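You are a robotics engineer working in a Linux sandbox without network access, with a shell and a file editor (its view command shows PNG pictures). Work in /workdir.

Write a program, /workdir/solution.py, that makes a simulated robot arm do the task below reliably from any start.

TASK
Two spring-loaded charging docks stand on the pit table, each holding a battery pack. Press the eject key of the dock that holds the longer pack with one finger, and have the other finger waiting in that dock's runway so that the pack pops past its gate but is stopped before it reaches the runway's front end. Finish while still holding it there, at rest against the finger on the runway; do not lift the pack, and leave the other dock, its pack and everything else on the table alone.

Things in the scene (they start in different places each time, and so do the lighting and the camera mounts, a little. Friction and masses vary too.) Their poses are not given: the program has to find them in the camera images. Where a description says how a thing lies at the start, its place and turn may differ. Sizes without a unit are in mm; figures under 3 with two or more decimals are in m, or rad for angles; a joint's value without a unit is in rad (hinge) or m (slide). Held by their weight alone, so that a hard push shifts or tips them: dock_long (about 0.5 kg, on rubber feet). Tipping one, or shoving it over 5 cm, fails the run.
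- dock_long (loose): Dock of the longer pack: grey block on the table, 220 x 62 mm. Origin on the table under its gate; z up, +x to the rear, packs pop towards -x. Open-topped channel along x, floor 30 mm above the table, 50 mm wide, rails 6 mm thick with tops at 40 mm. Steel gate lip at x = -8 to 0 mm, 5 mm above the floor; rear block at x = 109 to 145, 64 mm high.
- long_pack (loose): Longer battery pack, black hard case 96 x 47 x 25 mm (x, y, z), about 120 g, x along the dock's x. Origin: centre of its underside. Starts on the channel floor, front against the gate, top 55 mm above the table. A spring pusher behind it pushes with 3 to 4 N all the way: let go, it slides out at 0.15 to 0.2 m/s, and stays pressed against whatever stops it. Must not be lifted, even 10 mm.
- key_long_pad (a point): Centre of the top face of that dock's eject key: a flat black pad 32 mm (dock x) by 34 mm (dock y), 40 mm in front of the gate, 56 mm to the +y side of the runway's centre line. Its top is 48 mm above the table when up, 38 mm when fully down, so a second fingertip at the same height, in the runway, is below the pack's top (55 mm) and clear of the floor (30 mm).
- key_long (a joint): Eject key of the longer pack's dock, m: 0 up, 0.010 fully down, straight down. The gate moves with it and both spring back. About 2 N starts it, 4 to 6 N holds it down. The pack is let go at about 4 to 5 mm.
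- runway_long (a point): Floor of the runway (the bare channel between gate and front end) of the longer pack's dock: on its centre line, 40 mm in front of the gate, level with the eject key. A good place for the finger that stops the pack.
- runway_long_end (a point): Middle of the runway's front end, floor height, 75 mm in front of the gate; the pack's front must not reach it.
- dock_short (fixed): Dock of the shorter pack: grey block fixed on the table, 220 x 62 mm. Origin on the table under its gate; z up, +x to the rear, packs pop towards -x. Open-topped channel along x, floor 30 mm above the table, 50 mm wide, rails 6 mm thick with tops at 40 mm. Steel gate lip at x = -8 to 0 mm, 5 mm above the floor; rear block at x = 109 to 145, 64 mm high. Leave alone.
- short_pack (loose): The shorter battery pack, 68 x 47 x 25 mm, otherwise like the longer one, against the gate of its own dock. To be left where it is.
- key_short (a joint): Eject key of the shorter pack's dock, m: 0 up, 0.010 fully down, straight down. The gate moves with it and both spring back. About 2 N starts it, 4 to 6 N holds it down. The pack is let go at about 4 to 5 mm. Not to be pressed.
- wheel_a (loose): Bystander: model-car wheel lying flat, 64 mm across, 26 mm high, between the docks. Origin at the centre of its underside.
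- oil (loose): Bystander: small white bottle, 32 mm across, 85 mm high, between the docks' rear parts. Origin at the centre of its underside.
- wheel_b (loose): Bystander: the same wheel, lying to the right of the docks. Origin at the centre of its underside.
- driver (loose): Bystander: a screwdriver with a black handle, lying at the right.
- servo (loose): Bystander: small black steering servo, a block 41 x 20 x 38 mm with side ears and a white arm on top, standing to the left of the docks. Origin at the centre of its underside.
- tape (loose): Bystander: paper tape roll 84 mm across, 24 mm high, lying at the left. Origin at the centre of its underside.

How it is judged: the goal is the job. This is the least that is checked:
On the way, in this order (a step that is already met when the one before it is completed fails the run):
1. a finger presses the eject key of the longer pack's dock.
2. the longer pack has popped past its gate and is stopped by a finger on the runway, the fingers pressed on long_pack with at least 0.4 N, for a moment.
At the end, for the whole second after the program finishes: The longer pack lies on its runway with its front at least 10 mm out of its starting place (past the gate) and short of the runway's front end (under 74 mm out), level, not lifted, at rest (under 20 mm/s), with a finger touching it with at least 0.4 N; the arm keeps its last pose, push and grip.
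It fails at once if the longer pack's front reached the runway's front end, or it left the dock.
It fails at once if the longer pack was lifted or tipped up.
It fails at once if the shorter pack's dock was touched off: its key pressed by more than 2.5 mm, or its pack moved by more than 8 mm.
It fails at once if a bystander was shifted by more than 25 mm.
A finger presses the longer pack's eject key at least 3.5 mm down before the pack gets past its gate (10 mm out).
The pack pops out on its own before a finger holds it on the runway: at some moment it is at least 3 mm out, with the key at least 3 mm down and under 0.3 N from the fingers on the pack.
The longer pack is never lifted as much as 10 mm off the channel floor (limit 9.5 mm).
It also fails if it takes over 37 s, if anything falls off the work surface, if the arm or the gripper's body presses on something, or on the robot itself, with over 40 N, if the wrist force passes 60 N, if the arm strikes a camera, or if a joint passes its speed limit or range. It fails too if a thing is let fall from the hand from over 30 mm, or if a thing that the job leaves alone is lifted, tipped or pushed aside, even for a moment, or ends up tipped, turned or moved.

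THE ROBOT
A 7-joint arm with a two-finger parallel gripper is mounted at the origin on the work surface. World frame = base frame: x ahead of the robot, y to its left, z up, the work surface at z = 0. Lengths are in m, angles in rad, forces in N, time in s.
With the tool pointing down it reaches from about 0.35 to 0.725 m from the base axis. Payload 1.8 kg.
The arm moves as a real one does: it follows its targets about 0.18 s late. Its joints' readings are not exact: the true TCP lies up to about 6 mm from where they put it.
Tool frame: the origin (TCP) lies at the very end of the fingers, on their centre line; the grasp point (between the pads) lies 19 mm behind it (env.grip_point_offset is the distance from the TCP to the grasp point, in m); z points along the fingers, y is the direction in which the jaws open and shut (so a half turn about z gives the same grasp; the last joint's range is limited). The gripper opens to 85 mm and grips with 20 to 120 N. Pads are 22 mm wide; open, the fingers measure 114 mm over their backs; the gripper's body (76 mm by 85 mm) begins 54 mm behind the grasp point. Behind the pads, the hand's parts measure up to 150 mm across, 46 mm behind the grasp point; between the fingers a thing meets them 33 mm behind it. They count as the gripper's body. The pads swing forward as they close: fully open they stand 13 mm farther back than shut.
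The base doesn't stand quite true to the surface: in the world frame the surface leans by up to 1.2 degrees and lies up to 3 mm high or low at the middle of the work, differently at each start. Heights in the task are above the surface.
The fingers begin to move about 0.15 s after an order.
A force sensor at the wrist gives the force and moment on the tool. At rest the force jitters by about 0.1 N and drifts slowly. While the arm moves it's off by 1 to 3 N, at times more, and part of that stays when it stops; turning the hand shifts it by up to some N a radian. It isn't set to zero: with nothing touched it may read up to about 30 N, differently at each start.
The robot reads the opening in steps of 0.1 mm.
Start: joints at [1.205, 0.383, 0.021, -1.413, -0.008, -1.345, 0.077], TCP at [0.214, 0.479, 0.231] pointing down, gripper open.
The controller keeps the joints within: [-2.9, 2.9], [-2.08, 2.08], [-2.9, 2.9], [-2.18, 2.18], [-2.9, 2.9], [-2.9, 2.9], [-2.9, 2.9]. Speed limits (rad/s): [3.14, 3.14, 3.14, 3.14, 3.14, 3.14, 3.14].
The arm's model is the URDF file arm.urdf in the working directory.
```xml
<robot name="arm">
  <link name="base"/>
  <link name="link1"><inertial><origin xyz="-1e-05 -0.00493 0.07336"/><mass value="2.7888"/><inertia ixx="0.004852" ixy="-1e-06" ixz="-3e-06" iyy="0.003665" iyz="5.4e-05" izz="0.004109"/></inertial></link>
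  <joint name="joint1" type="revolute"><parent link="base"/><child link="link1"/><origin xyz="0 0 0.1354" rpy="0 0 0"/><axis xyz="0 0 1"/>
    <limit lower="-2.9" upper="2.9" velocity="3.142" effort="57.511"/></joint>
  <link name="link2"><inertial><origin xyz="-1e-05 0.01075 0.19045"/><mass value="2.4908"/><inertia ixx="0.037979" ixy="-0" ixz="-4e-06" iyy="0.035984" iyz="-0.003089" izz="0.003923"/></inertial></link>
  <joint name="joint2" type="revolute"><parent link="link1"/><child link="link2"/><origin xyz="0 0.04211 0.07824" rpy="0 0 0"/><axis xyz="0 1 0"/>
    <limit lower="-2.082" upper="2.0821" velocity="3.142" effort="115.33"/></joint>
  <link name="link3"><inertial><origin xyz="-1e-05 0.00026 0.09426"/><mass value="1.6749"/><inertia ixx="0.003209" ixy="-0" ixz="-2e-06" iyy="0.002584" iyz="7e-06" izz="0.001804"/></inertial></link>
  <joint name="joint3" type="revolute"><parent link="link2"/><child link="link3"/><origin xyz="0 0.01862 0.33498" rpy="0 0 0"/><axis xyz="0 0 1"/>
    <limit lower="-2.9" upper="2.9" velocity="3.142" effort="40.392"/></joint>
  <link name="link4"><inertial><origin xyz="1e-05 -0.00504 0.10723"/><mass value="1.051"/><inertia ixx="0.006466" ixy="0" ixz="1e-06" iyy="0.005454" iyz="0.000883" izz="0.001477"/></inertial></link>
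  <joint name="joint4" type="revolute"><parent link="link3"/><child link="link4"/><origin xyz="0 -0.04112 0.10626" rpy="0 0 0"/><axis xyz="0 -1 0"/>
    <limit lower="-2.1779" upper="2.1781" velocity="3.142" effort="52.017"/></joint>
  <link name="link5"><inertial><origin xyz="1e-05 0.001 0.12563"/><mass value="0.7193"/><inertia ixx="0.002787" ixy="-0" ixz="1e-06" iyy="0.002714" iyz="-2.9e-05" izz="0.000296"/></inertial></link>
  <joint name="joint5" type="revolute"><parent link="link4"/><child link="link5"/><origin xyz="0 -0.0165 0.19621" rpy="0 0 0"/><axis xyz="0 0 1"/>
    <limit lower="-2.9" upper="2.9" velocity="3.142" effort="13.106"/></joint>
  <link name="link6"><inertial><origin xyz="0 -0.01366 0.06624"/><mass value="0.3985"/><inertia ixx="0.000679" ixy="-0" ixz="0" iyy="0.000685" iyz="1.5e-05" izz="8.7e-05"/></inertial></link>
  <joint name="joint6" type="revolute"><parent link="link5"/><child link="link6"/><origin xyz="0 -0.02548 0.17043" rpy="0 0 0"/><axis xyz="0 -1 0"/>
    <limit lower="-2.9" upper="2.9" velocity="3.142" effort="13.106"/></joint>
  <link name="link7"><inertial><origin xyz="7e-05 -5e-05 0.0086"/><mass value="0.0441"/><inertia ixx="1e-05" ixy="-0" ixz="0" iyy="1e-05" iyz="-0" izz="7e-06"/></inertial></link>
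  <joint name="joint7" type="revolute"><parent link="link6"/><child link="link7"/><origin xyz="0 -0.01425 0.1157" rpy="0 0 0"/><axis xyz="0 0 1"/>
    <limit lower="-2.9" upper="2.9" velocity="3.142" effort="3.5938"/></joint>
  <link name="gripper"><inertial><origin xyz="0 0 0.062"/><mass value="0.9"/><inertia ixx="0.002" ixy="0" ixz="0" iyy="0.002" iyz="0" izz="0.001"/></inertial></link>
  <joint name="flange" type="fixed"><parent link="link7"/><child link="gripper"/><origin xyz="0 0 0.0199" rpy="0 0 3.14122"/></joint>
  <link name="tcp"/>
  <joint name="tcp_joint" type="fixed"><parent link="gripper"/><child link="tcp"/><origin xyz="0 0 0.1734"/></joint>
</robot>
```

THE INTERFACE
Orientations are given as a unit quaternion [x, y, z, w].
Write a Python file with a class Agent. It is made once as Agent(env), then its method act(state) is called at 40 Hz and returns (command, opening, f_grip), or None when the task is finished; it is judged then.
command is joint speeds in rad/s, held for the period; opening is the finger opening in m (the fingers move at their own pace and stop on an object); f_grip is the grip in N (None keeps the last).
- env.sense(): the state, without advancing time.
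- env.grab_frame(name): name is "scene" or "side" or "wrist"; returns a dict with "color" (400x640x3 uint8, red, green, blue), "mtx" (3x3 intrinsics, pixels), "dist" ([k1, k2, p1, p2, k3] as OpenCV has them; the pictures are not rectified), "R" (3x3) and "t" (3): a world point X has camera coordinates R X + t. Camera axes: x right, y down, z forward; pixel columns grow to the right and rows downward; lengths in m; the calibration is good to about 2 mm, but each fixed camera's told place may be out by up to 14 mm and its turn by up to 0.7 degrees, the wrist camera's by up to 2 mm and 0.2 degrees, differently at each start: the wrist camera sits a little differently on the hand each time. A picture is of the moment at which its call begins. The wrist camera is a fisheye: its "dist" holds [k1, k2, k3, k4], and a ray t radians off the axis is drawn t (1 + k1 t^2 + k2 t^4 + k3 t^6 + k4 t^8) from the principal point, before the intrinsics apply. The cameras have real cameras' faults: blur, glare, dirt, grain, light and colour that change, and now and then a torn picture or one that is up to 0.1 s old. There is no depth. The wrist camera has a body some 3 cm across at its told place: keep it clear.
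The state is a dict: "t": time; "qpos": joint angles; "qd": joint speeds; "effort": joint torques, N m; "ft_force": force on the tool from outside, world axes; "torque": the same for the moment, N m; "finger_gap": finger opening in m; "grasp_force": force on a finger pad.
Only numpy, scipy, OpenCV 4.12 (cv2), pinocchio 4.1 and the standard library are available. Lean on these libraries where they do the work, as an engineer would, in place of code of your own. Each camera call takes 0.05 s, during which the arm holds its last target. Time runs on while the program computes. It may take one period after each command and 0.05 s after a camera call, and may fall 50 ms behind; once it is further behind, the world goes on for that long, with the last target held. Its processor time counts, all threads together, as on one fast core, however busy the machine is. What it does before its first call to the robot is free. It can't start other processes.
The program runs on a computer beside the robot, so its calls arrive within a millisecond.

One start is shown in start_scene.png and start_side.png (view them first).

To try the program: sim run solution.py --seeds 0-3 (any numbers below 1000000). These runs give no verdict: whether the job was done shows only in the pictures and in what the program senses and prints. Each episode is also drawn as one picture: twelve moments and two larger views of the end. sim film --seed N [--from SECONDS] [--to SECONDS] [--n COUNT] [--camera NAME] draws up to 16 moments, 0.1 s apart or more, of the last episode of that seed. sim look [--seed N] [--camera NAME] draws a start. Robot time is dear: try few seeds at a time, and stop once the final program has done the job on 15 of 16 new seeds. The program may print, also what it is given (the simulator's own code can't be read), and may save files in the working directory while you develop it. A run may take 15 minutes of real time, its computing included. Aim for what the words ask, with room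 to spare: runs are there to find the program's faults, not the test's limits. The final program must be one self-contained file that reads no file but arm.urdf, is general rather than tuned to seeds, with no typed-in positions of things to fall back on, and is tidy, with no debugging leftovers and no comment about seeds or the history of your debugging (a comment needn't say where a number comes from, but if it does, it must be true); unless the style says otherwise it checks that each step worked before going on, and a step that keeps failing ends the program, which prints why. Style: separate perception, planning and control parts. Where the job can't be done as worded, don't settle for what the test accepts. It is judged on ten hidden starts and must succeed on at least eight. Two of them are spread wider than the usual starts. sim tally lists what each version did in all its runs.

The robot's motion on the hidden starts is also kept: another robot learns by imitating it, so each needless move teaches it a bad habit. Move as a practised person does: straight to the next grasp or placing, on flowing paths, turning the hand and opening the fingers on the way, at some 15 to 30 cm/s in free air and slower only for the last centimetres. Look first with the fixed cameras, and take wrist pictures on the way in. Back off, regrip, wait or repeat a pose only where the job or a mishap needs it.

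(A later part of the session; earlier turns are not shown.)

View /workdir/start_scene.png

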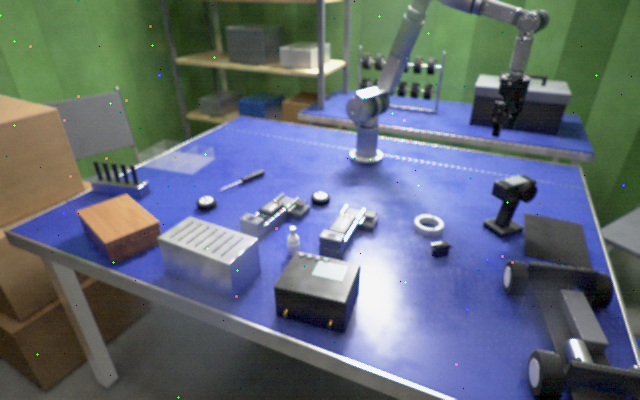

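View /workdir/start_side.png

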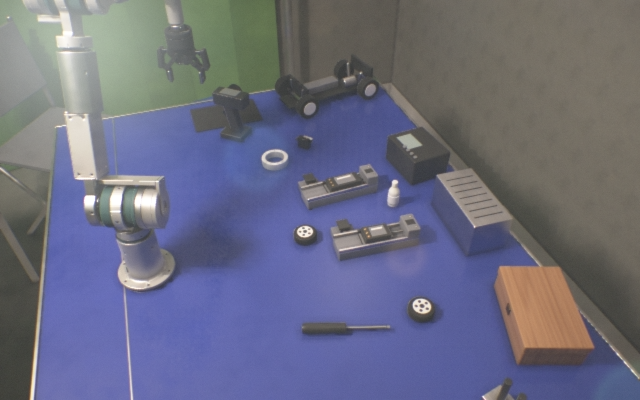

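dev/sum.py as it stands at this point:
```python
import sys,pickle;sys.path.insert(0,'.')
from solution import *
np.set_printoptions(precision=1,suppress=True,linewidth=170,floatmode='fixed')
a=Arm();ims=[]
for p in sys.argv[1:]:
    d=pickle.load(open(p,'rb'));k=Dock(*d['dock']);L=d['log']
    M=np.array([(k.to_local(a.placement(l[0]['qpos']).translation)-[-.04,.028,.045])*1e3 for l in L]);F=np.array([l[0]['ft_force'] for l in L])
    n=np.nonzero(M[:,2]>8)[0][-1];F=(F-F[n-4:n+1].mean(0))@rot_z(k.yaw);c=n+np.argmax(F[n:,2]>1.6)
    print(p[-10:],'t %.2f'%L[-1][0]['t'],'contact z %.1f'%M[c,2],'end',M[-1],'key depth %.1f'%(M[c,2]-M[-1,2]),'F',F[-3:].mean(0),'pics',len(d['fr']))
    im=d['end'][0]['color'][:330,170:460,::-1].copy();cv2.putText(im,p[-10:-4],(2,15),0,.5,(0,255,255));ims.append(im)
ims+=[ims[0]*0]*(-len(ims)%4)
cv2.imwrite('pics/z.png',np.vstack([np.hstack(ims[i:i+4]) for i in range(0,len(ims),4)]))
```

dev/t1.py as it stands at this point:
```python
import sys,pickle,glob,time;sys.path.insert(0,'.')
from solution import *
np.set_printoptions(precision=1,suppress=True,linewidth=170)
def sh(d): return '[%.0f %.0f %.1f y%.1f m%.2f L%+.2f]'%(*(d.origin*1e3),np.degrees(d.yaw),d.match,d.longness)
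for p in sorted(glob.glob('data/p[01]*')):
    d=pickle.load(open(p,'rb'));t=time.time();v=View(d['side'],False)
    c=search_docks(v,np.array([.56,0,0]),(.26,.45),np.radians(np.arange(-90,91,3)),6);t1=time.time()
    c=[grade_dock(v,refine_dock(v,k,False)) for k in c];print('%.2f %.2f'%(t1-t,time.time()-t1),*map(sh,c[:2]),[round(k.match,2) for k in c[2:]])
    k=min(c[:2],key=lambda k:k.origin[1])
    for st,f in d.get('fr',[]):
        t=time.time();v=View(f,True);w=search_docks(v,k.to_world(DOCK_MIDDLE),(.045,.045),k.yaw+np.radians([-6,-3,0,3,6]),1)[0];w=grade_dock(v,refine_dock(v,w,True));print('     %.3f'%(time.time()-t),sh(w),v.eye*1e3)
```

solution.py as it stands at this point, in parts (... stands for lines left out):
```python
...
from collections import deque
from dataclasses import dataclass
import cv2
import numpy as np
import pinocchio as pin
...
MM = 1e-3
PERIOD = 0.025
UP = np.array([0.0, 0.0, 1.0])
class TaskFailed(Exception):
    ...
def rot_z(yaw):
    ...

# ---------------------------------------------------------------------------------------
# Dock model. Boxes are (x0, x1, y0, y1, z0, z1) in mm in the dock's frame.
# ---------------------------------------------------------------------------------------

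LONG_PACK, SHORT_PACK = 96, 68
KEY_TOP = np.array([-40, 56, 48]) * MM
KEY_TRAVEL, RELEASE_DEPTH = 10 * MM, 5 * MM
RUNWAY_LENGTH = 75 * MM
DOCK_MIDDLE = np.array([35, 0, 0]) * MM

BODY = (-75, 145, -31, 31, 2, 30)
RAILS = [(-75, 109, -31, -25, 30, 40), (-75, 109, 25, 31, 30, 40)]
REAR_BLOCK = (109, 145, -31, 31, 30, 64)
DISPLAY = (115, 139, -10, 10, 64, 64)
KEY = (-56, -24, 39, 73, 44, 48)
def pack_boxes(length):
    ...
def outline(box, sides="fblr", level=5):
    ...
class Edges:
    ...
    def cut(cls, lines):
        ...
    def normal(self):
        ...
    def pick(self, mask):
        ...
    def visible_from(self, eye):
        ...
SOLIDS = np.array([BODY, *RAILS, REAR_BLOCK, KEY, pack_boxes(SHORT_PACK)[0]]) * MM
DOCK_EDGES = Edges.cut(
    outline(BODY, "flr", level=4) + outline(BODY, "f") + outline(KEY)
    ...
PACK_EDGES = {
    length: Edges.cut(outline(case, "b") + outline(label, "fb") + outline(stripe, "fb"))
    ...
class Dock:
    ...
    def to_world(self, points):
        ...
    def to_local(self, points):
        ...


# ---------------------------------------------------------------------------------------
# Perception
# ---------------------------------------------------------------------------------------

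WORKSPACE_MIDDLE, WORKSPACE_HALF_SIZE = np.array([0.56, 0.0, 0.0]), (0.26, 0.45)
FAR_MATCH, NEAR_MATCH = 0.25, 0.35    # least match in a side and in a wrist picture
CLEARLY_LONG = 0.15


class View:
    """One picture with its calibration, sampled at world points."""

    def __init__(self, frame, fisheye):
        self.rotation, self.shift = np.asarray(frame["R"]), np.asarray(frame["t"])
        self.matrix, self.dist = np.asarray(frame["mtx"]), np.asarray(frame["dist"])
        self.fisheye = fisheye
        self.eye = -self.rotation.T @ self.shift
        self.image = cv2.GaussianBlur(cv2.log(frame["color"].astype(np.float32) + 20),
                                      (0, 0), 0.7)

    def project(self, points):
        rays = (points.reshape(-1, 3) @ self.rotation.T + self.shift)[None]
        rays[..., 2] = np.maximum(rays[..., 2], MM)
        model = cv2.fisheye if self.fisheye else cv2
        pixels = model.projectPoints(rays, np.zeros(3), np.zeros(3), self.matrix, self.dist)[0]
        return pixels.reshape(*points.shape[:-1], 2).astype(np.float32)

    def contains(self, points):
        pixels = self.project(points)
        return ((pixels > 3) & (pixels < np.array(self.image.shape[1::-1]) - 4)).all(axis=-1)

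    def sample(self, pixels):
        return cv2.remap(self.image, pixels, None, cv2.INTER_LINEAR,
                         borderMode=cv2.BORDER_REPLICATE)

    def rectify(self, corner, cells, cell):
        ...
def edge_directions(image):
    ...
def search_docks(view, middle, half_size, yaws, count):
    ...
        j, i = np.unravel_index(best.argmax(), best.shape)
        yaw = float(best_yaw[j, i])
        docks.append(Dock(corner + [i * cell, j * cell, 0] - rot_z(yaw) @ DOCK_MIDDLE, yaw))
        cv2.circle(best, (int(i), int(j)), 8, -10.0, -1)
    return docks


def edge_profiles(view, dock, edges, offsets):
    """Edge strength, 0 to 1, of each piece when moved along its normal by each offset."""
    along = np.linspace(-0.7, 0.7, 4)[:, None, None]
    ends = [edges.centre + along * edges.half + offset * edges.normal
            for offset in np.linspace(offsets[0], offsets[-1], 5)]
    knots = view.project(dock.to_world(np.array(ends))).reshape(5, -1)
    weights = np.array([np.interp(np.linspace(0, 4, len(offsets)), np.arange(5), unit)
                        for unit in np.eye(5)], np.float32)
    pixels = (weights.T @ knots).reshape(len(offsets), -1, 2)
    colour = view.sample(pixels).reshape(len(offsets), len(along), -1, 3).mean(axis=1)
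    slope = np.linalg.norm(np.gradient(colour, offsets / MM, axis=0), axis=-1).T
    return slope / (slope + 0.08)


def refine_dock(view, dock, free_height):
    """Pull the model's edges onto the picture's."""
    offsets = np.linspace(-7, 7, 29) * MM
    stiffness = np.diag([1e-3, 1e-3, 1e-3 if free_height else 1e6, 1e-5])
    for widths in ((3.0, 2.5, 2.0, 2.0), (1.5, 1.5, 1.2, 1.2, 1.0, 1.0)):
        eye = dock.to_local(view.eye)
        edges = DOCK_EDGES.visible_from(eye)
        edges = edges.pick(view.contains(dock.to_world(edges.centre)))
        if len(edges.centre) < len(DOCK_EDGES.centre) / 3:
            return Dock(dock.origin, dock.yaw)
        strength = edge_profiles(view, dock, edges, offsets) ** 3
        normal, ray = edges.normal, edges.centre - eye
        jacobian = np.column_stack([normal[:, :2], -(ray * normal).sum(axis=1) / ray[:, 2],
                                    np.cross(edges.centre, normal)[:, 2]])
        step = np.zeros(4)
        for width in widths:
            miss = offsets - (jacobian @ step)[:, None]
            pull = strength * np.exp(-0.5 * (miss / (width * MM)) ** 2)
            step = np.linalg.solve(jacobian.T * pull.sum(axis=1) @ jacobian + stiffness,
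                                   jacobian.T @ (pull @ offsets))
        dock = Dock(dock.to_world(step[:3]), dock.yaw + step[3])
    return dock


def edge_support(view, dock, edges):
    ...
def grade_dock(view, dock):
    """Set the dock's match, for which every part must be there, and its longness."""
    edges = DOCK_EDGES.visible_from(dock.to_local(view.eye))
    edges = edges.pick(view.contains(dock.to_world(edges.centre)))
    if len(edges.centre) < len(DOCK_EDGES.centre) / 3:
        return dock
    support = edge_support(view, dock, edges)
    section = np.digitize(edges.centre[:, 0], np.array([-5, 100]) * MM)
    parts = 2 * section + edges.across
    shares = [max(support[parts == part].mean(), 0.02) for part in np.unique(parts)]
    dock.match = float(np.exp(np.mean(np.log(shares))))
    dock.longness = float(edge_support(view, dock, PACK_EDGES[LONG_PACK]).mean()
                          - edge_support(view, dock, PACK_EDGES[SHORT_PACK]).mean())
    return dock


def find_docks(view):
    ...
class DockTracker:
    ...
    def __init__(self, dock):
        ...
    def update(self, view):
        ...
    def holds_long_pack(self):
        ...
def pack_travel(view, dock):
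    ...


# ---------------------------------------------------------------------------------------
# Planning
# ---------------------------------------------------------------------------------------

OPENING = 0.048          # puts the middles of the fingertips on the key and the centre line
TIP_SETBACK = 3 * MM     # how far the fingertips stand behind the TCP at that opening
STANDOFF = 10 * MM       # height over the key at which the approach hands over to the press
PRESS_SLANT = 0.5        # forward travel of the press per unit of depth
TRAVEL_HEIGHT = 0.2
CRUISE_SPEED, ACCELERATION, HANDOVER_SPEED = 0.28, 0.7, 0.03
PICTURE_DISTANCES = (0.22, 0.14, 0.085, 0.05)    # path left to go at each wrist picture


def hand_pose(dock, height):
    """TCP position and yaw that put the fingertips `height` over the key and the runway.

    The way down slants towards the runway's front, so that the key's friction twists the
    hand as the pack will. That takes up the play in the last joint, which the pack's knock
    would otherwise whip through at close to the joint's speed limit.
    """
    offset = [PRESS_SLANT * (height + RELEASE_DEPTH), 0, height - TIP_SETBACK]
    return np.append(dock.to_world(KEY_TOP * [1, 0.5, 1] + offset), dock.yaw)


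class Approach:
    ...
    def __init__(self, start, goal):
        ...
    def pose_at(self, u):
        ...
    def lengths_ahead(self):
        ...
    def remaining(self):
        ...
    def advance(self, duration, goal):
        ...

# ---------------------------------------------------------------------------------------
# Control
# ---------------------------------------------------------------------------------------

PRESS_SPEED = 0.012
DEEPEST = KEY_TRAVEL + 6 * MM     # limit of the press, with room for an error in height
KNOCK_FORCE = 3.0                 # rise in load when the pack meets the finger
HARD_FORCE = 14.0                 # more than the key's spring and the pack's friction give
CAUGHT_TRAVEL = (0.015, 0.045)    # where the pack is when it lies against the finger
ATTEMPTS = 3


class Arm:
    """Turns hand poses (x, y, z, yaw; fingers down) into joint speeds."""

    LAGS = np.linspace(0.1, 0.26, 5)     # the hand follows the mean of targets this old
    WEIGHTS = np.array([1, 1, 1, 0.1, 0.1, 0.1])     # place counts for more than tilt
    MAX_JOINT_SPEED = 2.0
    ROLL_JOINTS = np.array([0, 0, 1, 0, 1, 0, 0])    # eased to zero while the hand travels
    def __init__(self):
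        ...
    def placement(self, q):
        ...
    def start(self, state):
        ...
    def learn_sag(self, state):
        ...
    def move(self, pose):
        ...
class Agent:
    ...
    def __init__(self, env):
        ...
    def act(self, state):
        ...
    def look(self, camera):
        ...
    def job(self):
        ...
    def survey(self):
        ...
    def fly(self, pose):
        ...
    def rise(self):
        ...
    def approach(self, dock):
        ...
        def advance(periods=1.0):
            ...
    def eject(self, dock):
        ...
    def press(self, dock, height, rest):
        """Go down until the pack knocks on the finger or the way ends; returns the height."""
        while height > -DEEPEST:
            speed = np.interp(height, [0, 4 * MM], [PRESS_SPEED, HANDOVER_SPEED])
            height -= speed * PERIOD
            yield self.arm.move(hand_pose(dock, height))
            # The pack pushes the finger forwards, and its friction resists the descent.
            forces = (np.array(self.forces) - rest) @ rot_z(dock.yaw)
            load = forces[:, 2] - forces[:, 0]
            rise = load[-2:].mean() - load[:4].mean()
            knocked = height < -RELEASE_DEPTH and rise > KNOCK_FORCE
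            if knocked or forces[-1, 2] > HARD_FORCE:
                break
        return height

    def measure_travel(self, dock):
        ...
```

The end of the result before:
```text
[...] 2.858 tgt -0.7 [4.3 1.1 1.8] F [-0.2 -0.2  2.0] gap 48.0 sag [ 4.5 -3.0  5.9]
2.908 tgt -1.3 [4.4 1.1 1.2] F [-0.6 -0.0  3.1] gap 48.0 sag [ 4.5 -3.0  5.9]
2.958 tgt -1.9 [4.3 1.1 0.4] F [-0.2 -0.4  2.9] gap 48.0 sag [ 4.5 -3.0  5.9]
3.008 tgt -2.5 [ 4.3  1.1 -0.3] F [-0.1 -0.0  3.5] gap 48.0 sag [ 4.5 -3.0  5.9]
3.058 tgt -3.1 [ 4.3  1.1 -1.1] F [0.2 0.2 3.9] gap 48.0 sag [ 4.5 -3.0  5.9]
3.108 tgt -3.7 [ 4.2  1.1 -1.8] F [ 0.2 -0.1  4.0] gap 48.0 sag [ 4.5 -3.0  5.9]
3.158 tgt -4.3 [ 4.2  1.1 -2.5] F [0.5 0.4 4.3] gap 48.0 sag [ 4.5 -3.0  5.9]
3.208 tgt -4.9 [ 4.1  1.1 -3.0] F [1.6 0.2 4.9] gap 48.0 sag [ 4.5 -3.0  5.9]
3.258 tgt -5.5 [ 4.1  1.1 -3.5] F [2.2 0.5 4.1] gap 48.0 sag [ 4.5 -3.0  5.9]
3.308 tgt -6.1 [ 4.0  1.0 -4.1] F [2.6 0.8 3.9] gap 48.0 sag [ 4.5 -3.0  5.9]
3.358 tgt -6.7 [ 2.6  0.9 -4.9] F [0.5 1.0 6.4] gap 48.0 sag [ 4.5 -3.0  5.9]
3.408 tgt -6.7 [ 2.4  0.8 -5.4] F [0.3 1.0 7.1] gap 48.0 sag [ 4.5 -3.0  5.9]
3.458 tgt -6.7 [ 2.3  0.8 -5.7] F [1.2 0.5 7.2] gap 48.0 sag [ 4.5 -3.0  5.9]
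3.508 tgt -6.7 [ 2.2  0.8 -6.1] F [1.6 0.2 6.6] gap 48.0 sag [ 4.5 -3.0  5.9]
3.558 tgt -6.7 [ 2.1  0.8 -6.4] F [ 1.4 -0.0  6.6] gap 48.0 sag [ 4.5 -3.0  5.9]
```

```bash
cd /workdir; python3 - <<'E'
s=open('solution.py').read()
def rep(a,b):
    global s
    assert s.count(a)==1,a
    s=s.replace(a,b)
rep("PRESS_SLANT = 0.5 ","PRESS_SLANT = 0.6 ")
rep("PRESS_SLANT * (height + RELEASE_DEPTH)","PRESS_SLANT * height")
rep("TIP_SETBACK = 3 * MM","TIP_SETBACK = 2 * MM")
rep("KNOCK_FORCE = 3.0 ","KEY_FORCE = 2.0                   # starts the key\nKNOCK_FORCE = 2.5 ")
rep('''            rise = load[-2:].mean() - load[:4].mean()
            knocked = height < -RELEASE_DEPTH and rise > KNOCK_FORCE
''','''            on_key = forces[:3, 2].mean() > KEY_FORCE or height < -RELEASE_DEPTH
            knocked = on_key and load[-2:].mean() - load[-7:-3].mean() > KNOCK_FORCE
''')
rep("CAUGHT_TRAVEL = (0.015, 0.045)","CAUGHT_TRAVEL = (0.018, 0.048)")
open('solution.py','w').write(s)
E
cat > dev/kn.py <<'E'
import sys,pickle;sys.path.insert(0,'.')
from solution import *
np.set_printoptions(precision=1,suppress=True,linewidth=250,floatmode='fixed')
for p in sys.argv[1:]:
    d=pickle.load(open(p,'rb'));k=Dock(*d['dock']);F=np.array([l[0]['ft_force'] for l in d['log']])@rot_z(k.yaw);l=F[:,2]-F[:,0]
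    print(np.array([l[n-2:n].mean()-l[n-7:n-3].mean() for n in range(len(l)-34,len(l)-2)]))
E
python3 dev/kn.py data/r_*;mv data/r_* old/;cat solution.py dev/wrap.py > dev/run.py; sim run dev/run.py --seeds 20-25 |grep -v drawn;  python3 dev/sum.py data/r_*;python3 dev/kn.py data/r_*
```

View /workdir/pics/z.png

```text
[ 0.9  0.7  0.3 -0.2 -0.7 -1.1 -1.1  1.0  3.3  3.8  2.7  1.2 -0.2 -1.2 -0.7  0.3  0.7  0.9  0.7  0.2 -0.8 -1.6 -1.6 -0.7 -0.1  2.3  4.7  4.6  3.0  1.4 -0.1 -1.1]
[-1.3 -1.0 -0.2  0.5  0.8  1.4  2.3  2.7  2.2  1.3  0.9  0.5  0.5  0.4  0.2  0.1  0.5  0.6  0.0 -0.4 -1.3 -2.1 -2.1 -1.7 -0.1  2.7  4.5  4.4  3.5  1.9  0.0 -1.1]
[ 0.6  1.6  2.6  2.6  2.1  1.1  0.3 -0.1 -0.2 -0.5 -0.8 -1.1 -1.4 -1.3 -1.1 -0.9 -0.8 -0.8 -0.6 -0.4 -0.4 -0.2 -0.1 -0.3 -2.8 -1.0  3.8  5.6  4.8  3.6  2.5  0.2]
[ 0.1  0.0  0.4  0.4  0.4  0.2 -0.1 -0.7  0.2  2.3  3.2  2.8  1.6  0.7 -0.0 -0.1  0.4  1.0  0.8 -0.2 -1.4 -2.5 -2.8 -2.7  0.1  3.8  5.5  4.8  3.3  1.5 -0.5 -0.8]
seed 20: ran (6.98 s, 0.16 s of it while the program computed)
  peaks (forces smoothed over 0.04 s; joint_speed as a share of its limit): {'wrist_N': 7.04, 'joint_speed': 0.39}
  printed:
    [488 -327 0.0 y2.1 m0.65 L+0.90] [474 194 -0.0 y5.2 m0.41 L-1.12]
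     wrist z345 [478 -324 1.3 y-0.4 m0.72 L+1.04] 1 False
     wrist z329 [479 -324 1.1 y0.2 m0.75 L+1.06] 2 True
     wrist z310 [479 -324 0.2 y0.3 m0.78 L+1.02] 3 True
     wrist z286 [480 -324 1.1 y0.2 m0.82 L+0.91] 3 True
     travel 0.034
    /workdir/data/r_1799216790250.pkl
seed 21: ran (5.23 s, 0.16 s of it while the program computed)
  peaks (forces smoothed over 0.04 s; joint_speed as a share of its limit): {'wrist_N': 8.08, 'joint_speed': 0.22}
  printed:
    [436 213 -0.0 y-17.6 m0.47 L+0.95] [588 -260 -0.0 y-19.9 m0.50 L-0.90]
     wrist z370 [445 223 -4.0 y-16.5 m0.74 L+1.07] 1 False
     wrist z359 [444 223 -2.9 y-16.5 m0.54 L+1.04] 2 True
     wrist z330 [445 225 -2.0 y-17.1 m0.78 L+1.05] 3 True
     wrist z295 [445 225 -1.4 y-16.8 m0.67 L+1.15] 3 True
     travel 0.030000000000000002
    /workdir/data/r_1799216786721.pkl
seed 22: ran (6.52 s, 0.14 s of it while the program computed)
  peaks (forces smoothed over 0.04 s; joint_speed as a share of its limit): {'wrist_N': 7.69, 'joint_speed': 0.24}
  printed:
    [532 -211 0.0 y6.1 m0.59 L+0.64] [585 268 -0.0 y41.9 m0.60 L-0.05]
     wrist z349 [529 -218 -5.3 y6.4 m0.73 L+1.08] 1 False
     wrist z330 [529 -218 -5.0 y5.9 m0.71 L+1.14] 2 True
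     wrist z310 [529 -217 -5.4 y5.9 m0.79 L+1.18] 3 True
     wrist z283 [529 -217 -4.3 y5.8 m0.82 L+1.20] 3 True
     travel 0.031000000000000003
    /workdir/data/r_1799216789131.pkl
seed 23: ran (6.41 s, 0.23 s of it while the program computed)
  peaks (forces smoothed over 0.04 s; joint_speed as a share of its limit): {'wrist_N': 7.47, 'joint_speed': 0.19}
  printed:
    [526 147 -0.0 y-12.8 m0.51 L+0.87] [456 -135 0.0 y-17.5 m0.68 L-1.33]
     wrist z367 [542 154 -1.4 y-18.5 m0.45 L+0.34] 1 False
     wrist z346 [542 154 -1.4 y-18.5 m0.45 L+0.34] 1 False
     wrist z322 [542 154 -1.4 y-18.5 m0.45 L+0.34] 1 False
     wrist z291 [542 153 0.6 y-16.2 m0.35 L+0.38] 2 False
     wrist z259 [542 154 0.2 y-15.7 m0.49 L+0.45] 3 True
     travel 0.001
     travel 0.037000000000000005
    /workdir/data/r_1799216790955.pkl
seed 24: ran (6.56 s, 0.13 s of it while the program computed)
  peaks (forces smoothed over 0.04 s; joint_speed as a share of its limit): {'wrist_N': 7.02, 'joint_speed': 0.42}
  printed:
    [497 -235 -0.0 y2.9 m0.62 L+0.89] [434 209 0.0 y8.7 m0.52 L-0.81]
     wrist z348 [494 -219 -6.6 y-0.7 m0.58 L+0.43] 1 False
     wrist z330 [495 -220 -7.4 y-0.0 m0.64 L+0.56] 2 True
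     wrist z308 [495 -220 -7.3 y0.0 m0.73 L+0.64] 3 True
     wrist z280 [495 -218 -5.7 y-0.4 m0.76 L+0.57] 3 True
     travel 0.033
    /workdir/data/r_1799216809163.pkl
seed 25: ran (5.59 s, 0.12 s of it while the program computed)
  peaks (forces smoothed over 0.04 s; joint_speed as a share of its limit): {'wrist_N': 7.27, 'joint_speed': 0.22}
  printed:
    [517 98 0.0 y-5.8 m0.56 L+0.83] [601 -291 -0.0 y2.1 m0.69 L-0.71]
     wrist z364 [503 81 -4.2 y-5.2 m0.59 L+0.43] 1 False
     wrist z349 [502 83 -4.0 y-5.9 m0.63 L+0.61] 2 True
     wrist z321 [503 83 -3.8 y-6.1 m0.71 L+0.62] 3 True
     wrist z289 [503 84 -3.1 y-5.8 m0.64 L+0.90] 3 True
     travel 0.034
    /workdir/data/r_1799216809931.pkl
6 run
786721.pkl t 3.78 contact z -0.2 end [-2.6 -1.5 -8.4] key depth 8.1 F [1.8 0.1 7.0] pics 6
789131.pkl t 5.07 contact z 1.9 end [-2.6 -0.0 -6.5] key depth 8.4 F [ 2.0 -0.5  6.4] pics 6
790250.pkl t 5.53 contact z 0.5 end [-4.2  0.1 -8.6] key depth 9.1 F [ 1.8 -0.3  7.2] pics 6
790955.pkl t 4.96 contact z -2.1 end [ -6.1  -0.0 -10.7] key depth 8.6 F [ 2.3 -0.8  6.5] pics 8
809163.pkl t 5.11 contact z 1.3 end [-4.8 -1.5 -7.3] key depth 8.6 F [1.0 0.6 7.2] pics 6
809931.pkl t 4.14 contact z 1.2 end [-3.8  0.2 -7.5] key depth 8.7 F [2.2 0.5 6.8] pics 6
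[-0.3  0.5  1.5  2.8  3.3  2.6  1.4  0.4 -0.1 -0.2 -0.1  0.2  0.5  0.5  0.7  0.8  0.4 -0.6 -1.4 -1.5 -2.2 -2.4 -1.5 -1.1 -1.1  0.6  3.0  4.0  3.9  3.3  2.4  1.5]
[-0.0 -0.4 -0.5  0.3  1.5  2.3  2.2  1.6  0.8  0.1 -0.0  0.0  0.2  0.1  0.1 -0.2 -0.6 -0.9 -1.0 -1.3 -1.7 -1.7 -1.1 -0.6 -0.6  1.7  4.6  4.8  3.0  1.4  0.4 -0.5]
[-0.1  1.2  2.9  3.3  2.6  1.5  0.7 -0.1 -0.5 -0.7 -0.4 -0.5 -0.7 -0.8 -0.9 -0.6 -0.4 -0.7 -0.8 -1.3 -0.9  0.4  1.4  1.2 -0.4  1.0  3.5  4.3  3.4  2.5  1.8  0.6]
[ 0.5  0.3  0.6  0.4 -0.1 -0.4 -0.5 -0.7 -0.8 -0.9 -0.9 -0.9 -1.1 -1.3 -1.2 -0.9 -0.8 -1.1 -1.0 -0.4 -0.1 -0.2 -0.1 -0.1 -0.1  0.1  3.8  6.6  5.2  2.9  1.4  0.4]
[-0.6 -0.3  0.1  0.2  1.3  2.5  2.3  1.2  0.3 -0.2 -0.6 -0.4 -0.2 -0.4 -0.7 -0.8 -0.5 -0.6 -0.8 -0.7 -0.5 -0.2 -0.3 -0.2 -0.0  0.2  2.7  5.3  5.2  3.5  2.0  1.0]
[ 0.3 -0.1  0.1  1.2  2.3  2.3  1.8  0.9  0.1 -0.4 -0.0  0.9  0.8 -0.0 -0.9 -1.3 -1.5 -1.2 -0.5 -0.9 -1.6 -1.9 -1.4 -0.7 -0.1  1.2  3.5  4.6  3.7  2.3  1.3  0.5]
```

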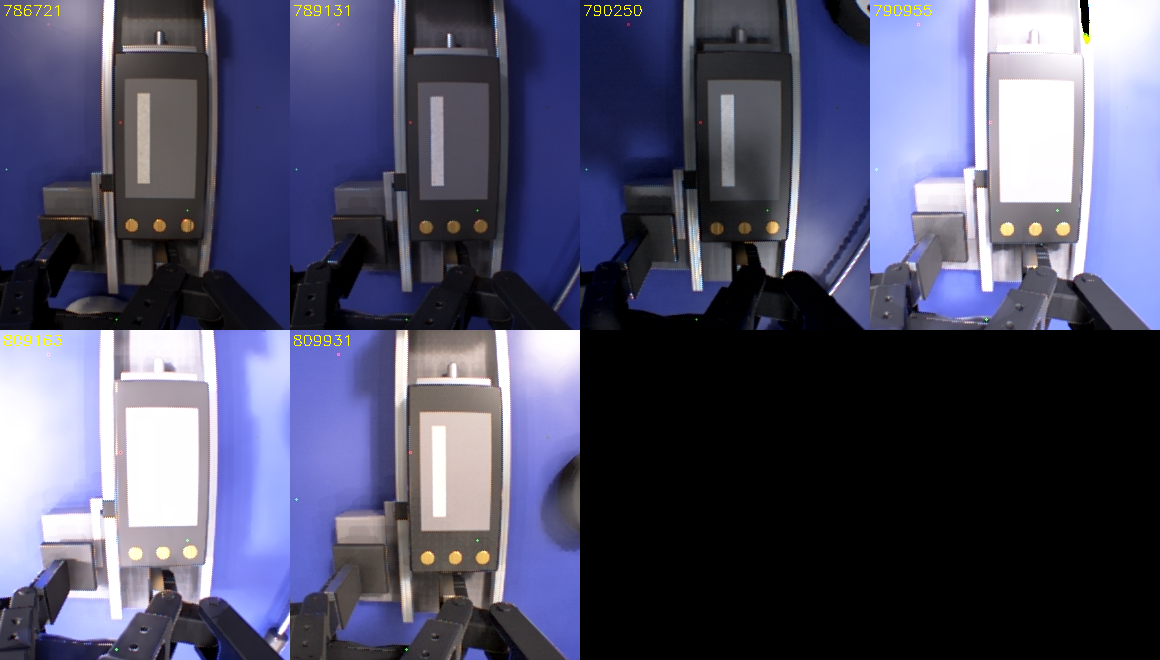

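```bash
cd /workdir; cat > dev/ov.py <<'E'
import sys,pickle;sys.path.insert(0,'.')
from solution import *
def draw(v,im,k,s=1,o=(0,0)):
    e=DOCK_EDGES.visible_from(k.to_local(v.eye))
    for a,b in zip((v.project(k.to_world(e.centre-e.half*.4))+.5-o)*s,(v.project(k.to_world(e.centre+e.half*.4))+.5-o)*s): cv2.line(im,tuple(a.astype(int)),tuple(b.astype(int)),(0,0,255),1)
d=pickle.load(open('data/r_1799216790955.pkl','rb'));k=Dock(*d['dock']);ims=[]
for c,t,f in d['fr'][1:6]:
    v=View(f,True);im=f['color'][...,::-1].copy();r=refine_dock(v,k,True);draw(v,im,r);ims.append(im);print(grade_dock(v,r))
d=pickle.load(open('data/r_1799216789131.pkl','rb'));f=d['fr'][0][2];v=View(f,False);im=cv2.resize(f['color'][100:200,280:440,::-1],None,fx=4,fy=4,interpolation=cv2.INTER_CUBIC)
draw(v,im,find_docks(v)[1],4,(280,100));ims.append(im)
cv2.imwrite('pics/z.png',np.vstack([np.hstack(ims[:3]),np.hstack(ims[3:])]))
E
python3 dev/ov.py
```

View /workdir/pics/z.png

```text
Dock(origin=array([ 0.54192067,  0.15204714, -0.00157031]), yaw=np.float64(-0.29039711831549453), match=0.395719975233078, longness=0.3398761451244354)
Dock(origin=array([0.54111269, 0.15296509, 0.00077078]), yaw=np.float64(-0.2816997785284518), match=0.37265604734420776, longness=0.3397238850593567)
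Dock(origin=array([0.54109665, 0.15313223, 0.0007604 ]), yaw=np.float64(-0.2884201047552177), match=0.3337715181438912, longness=0.2555020749568939)
Dock(origin=array([0.54177023, 0.15340752, 0.00062422]), yaw=np.float64(-0.2822076110195232), match=0.35169442092246755, longness=0.37744536995887756)
Dock(origin=array([5.42050613e-01, 1.53514879e-01, 2.91724947e-05]), yaw=np.float64(-0.27787733164865736), match=0.489127516746521, longness=0.4778456687927246)
```

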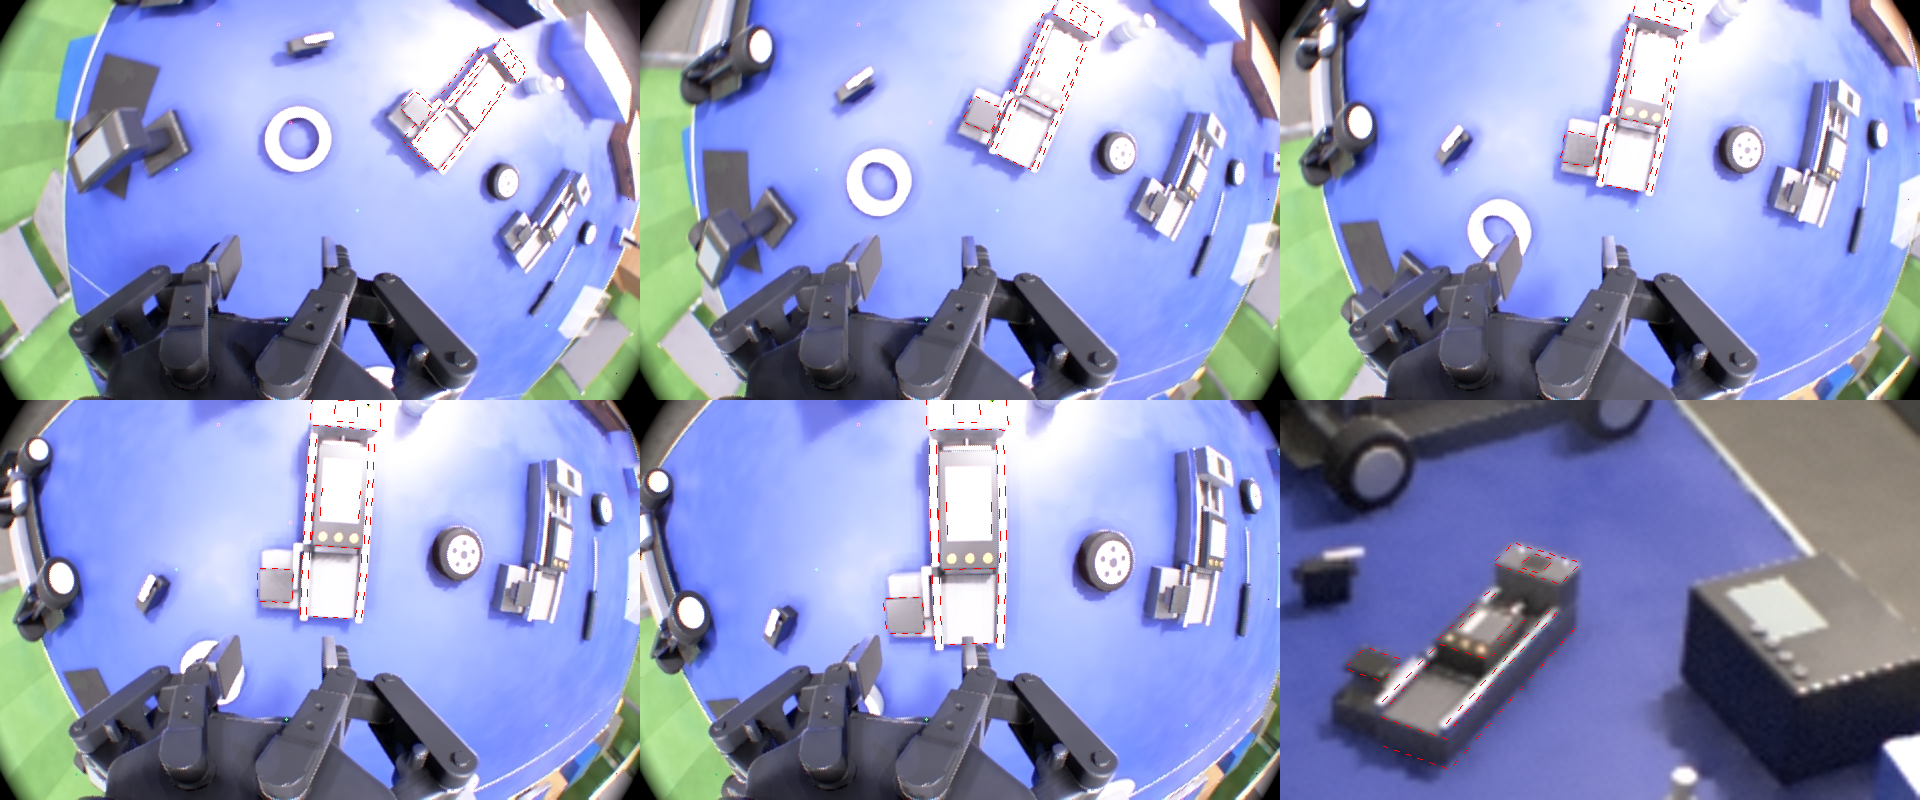

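```bash
cd /workdir; python3 - <<'E'
s=open('solution.py').read()
def rep(a,b):
    global s
    assert s.count(a)==1,a
    s=s.replace(a,b)
rep('''    def contains(self, points):
        pixels = self.project(points)
        return ((pixels > 3) & (pixels < np.array(self.image.shape[1::-1]) - 4)).all(axis=-1)
''','''    def shows(self, points):
        """Which points lie inside the picture and are not burnt out by glare."""
        pixels = self.project(points)
        inside = ((pixels > 3) & (pixels < np.array(self.image.shape[1::-1]) - 4)).all(axis=-1)
        return inside & (self.sample(pixels[None])[0].min(axis=-1) < np.log(245 + self.FLOOR))
''')
rep('''    def __init__(self, frame, fisheye):''','''    FLOOR = 20     # added before taking logarithms, to quieten the grain in the dark

    def __init__(self, frame, fisheye):''')
rep('''cv2.log(frame["color"].astype(np.float32) + 20),''','''cv2.log(frame["color"].astype(np.float32) + self.FLOOR),''')
rep('''def edge_profiles(''','''def readable_edges(view, dock):
    """The dock's edges that the picture can show, or None if they are too few to go by."""
    edges = DOCK_EDGES.visible_from(dock.to_local(view.eye))
    edges = edges.pick(view.shows(dock.to_world(edges.centre)))
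    enough = min(edges.across.sum(), (~edges.across).sum()) >= 8
    return edges if enough else None


def edge_profiles(''')
rep('''        eye = dock.to_local(view.eye)
        edges = DOCK_EDGES.visible_from(eye)
        edges = edges.pick(view.contains(dock.to_world(edges.centre)))
        if len(edges.centre) < len(DOCK_EDGES.centre) / 3:
            return Dock(dock.origin, dock.yaw)
''','''        edges = readable_edges(view, dock)
        if edges is None:
            break
''')
rep("edges.centre - eye\n","edges.centre - dock.to_local(view.eye)\n")
rep('''    edges = DOCK_EDGES.visible_from(dock.to_local(view.eye))
    edges = edges.pick(view.contains(dock.to_world(edges.centre)))
    if len(edges.centre) < len(DOCK_EDGES.centre) / 3:
''','''    edges = readable_edges(view, dock)
    if edges is None:
''')
rep('''    shares = [max(support[parts == part].mean(), 0.02) for part in np.unique(parts)]
    dock.match = float(np.exp(np.mean(np.log(shares))))
''','''    counts = np.bincount(parts)
    shares = np.maximum(np.bincount(parts, support) / np.maximum(counts, 1), 0.04)
    dock.match = float(np.exp(np.average(np.log(shares), weights=np.sqrt(counts))))
''')
rep("KEY_TRAVEL, RELEASE_DEPTH = 10 * MM, 5 * MM","KEY_TRAVEL = 10 * MM")
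rep("height < -RELEASE_DEPTH","height < -0.8 * KEY_TRAVEL")
rep("0.25, 0.35 ","0.25, 0.3 ")
open('solution.py','w').write(s)
E
cat > dev/t3.py <<'E'
import sys,pickle,glob;sys.path.insert(0,'.')
from solution import *
import solution
X,Y=np.meshgrid(np.arange(13,95.),np.arange(-19,20.))
def tpl(L):
    t=np.zeros(X.shape,np.float32)
    for b,v in zip(pack_boxes(L)[1:],(1,1.6)): t[(X>b[0])&(X<b[1])&(Y>b[2])&(Y<b[3])]=v
    return cv2.GaussianBlur(t,(0,0),3)
def cue(v,k):
    I=v.sample(v.project(k.to_world(np.dstack([X,Y,X*0+55])*MM))).mean(2);c=lambda L,m:np.corrcoef(I[m],tpl(L)[m])[0,1]
    return c(96,X<67)-c(68,X<67),c(96,X<99)-c(68,X<67)
seen=set()
for p in sorted(glob.glob('data/p[01]*')+glob.glob('data/r_*')):
    d=pickle.load(open(p,'rb'));v=View(d['side'] if 'side' in d else d['fr'][0][2],False);ds=find_docks(v)
    g=search_docks(v,WORKSPACE_MIDDLE,WORKSPACE_HALF_SIZE,np.radians(np.arange(-90,91,3)),8);f=[grade_dock(v,refine_dock(v,k,False)) for k in g]
    cl=max([k.match for k in f if all(np.linalg.norm(k.to_world(DOCK_MIDDLE)-o.to_world(DOCK_MIDDLE))>.1 for o in ds)],default=0)
    print(*['y%+3.0f m%.2f L%+.2f ncc %+.2f %+.2f |'%(np.degrees(k.yaw),k.match,k.longness,*cue(v,k)) for k in ds],'clutter %.2f'%cl,end='  ')
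    if 'dock' in d:
        T=DockTracker(ds[0])
        for c,t,f in d['fr'][1:5]: w=View(f,True);T.update(w);print('%.2f/%+.2f/%+.2f'%(T.fits[-1].match,T.fits[-1].longness,cue(w,T.fits[-1])[0]),end=' ')
    print()
E
python3 dev/t3.py
```

```text
y-15 m0.52 L+0.79 ncc +0.27 +0.34 | y-17 m0.67 L-1.05 ncc -0.63 -0.33 | clutter 0.29  
y+17 m0.61 L+0.78 ncc +0.64 +0.64 | y +4 m0.47 L-0.79 ncc -0.36 -0.39 | clutter 0.18  
y-20 m0.49 L+0.93 ncc +0.58 +0.62 | y -4 m0.61 L-1.12 ncc -0.53 -0.54 | clutter 0.19  
y +4 m0.65 L+0.33 ncc +0.02 +0.19 | y-13 m0.41 L-1.15 ncc -0.26 -0.27 | clutter 0.22  
y-18 m0.48 L+0.88 ncc +0.65 +0.66 | y +4 m0.71 L-0.80 ncc -0.45 -0.56 | clutter 0.16  
y -8 m0.63 L+0.81 ncc +0.52 +0.54 | y-12 m0.50 L-1.00 ncc -0.51 -0.54 | clutter 0.00  
y -5 m0.47 L+0.90 ncc +0.50 +0.53 | y +8 m0.61 L-0.92 ncc -0.48 -0.56 | clutter 0.11  
y-11 m0.59 L+0.63 ncc +0.60 +0.55 | y +8 m0.58 L-0.80 ncc -0.33 -0.29 | clutter 0.00  
y+11 m0.50 L+0.96 ncc +0.63 +0.63 | y +5 m0.65 L-0.97 ncc -0.45 -0.54 | clutter 0.00  
y+11 m0.61 L+0.76 ncc +0.57 +0.59 | y +5 m0.49 L-0.87 ncc -0.47 -0.44 | clutter 0.00  
y-11 m0.69 L+0.90 ncc +0.52 +0.54 | y -6 m0.65 L-1.15 ncc -0.49 -0.67 | clutter 0.00  
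y-18 m0.50 L+1.02 ncc +0.57 +0.59 | y-38 m0.65 L-1.16 ncc -0.65 -0.79 | clutter 0.15  
y-14 m0.48 L+0.91 ncc +0.59 +0.60 | y+16 m0.64 L-0.93 ncc -0.43 -0.39 | clutter 0.13  
y-18 m0.48 L+0.95 ncc +0.59 +0.61 | y-20 m0.50 L-0.90 ncc +0.07 -0.21 | clutter 0.20  0.75/+1.07/+0.58 0.64/+1.04/+0.57 0.82/+1.05/+0.57 0.75/+1.15/+0.56 
y +6 m0.60 L+0.64 ncc +0.64 +0.53 | y+42 m0.60 L-0.05 ncc -0.06 -0.11 | clutter 0.16  0.75/+1.08/+0.56 0.76/+1.14/+0.54 0.82/+1.18/+0.55 0.85/+1.20/+0.54 
y +2 m0.71 L+0.90 ncc +0.54 +0.55 | y +5 m0.47 L-1.12 ncc -0.52 -0.59 | clutter 0.00  0.71/+1.04/+0.54 0.76/+1.06/+0.51 0.81/+1.02/+0.47 0.84/+0.91/+0.46 
y-13 m0.54 L+0.87 ncc +0.54 +0.57 | y-18 m0.71 L-1.33 ncc -0.51 -0.52 | clutter 0.19  0.64/+0.33/+0.06 0.66/+0.20/+0.46 0.72/+0.28/+0.55 0.63/+0.32/+0.52 
y +3 m0.61 L+0.89 ncc +0.38 +0.45 | y +9 m0.51 L-0.81 ncc -0.36 -0.48 | clutter 0.24  0.73/+0.41/+0.58 0.74/+0.58/+0.55 0.80/+0.66/+0.52 0.79/+0.71/+0.52 
y -6 m0.61 L+0.83 ncc +0.60 +0.61 | y +2 m0.69 L-0.71 ncc -0.49 -0.41 | clutter 0.18  0.66/+0.43/+0.72 0.71/+0.60/+0.67 0.75/+0.62/+0.62 0.72/+0.90/+0.57
```

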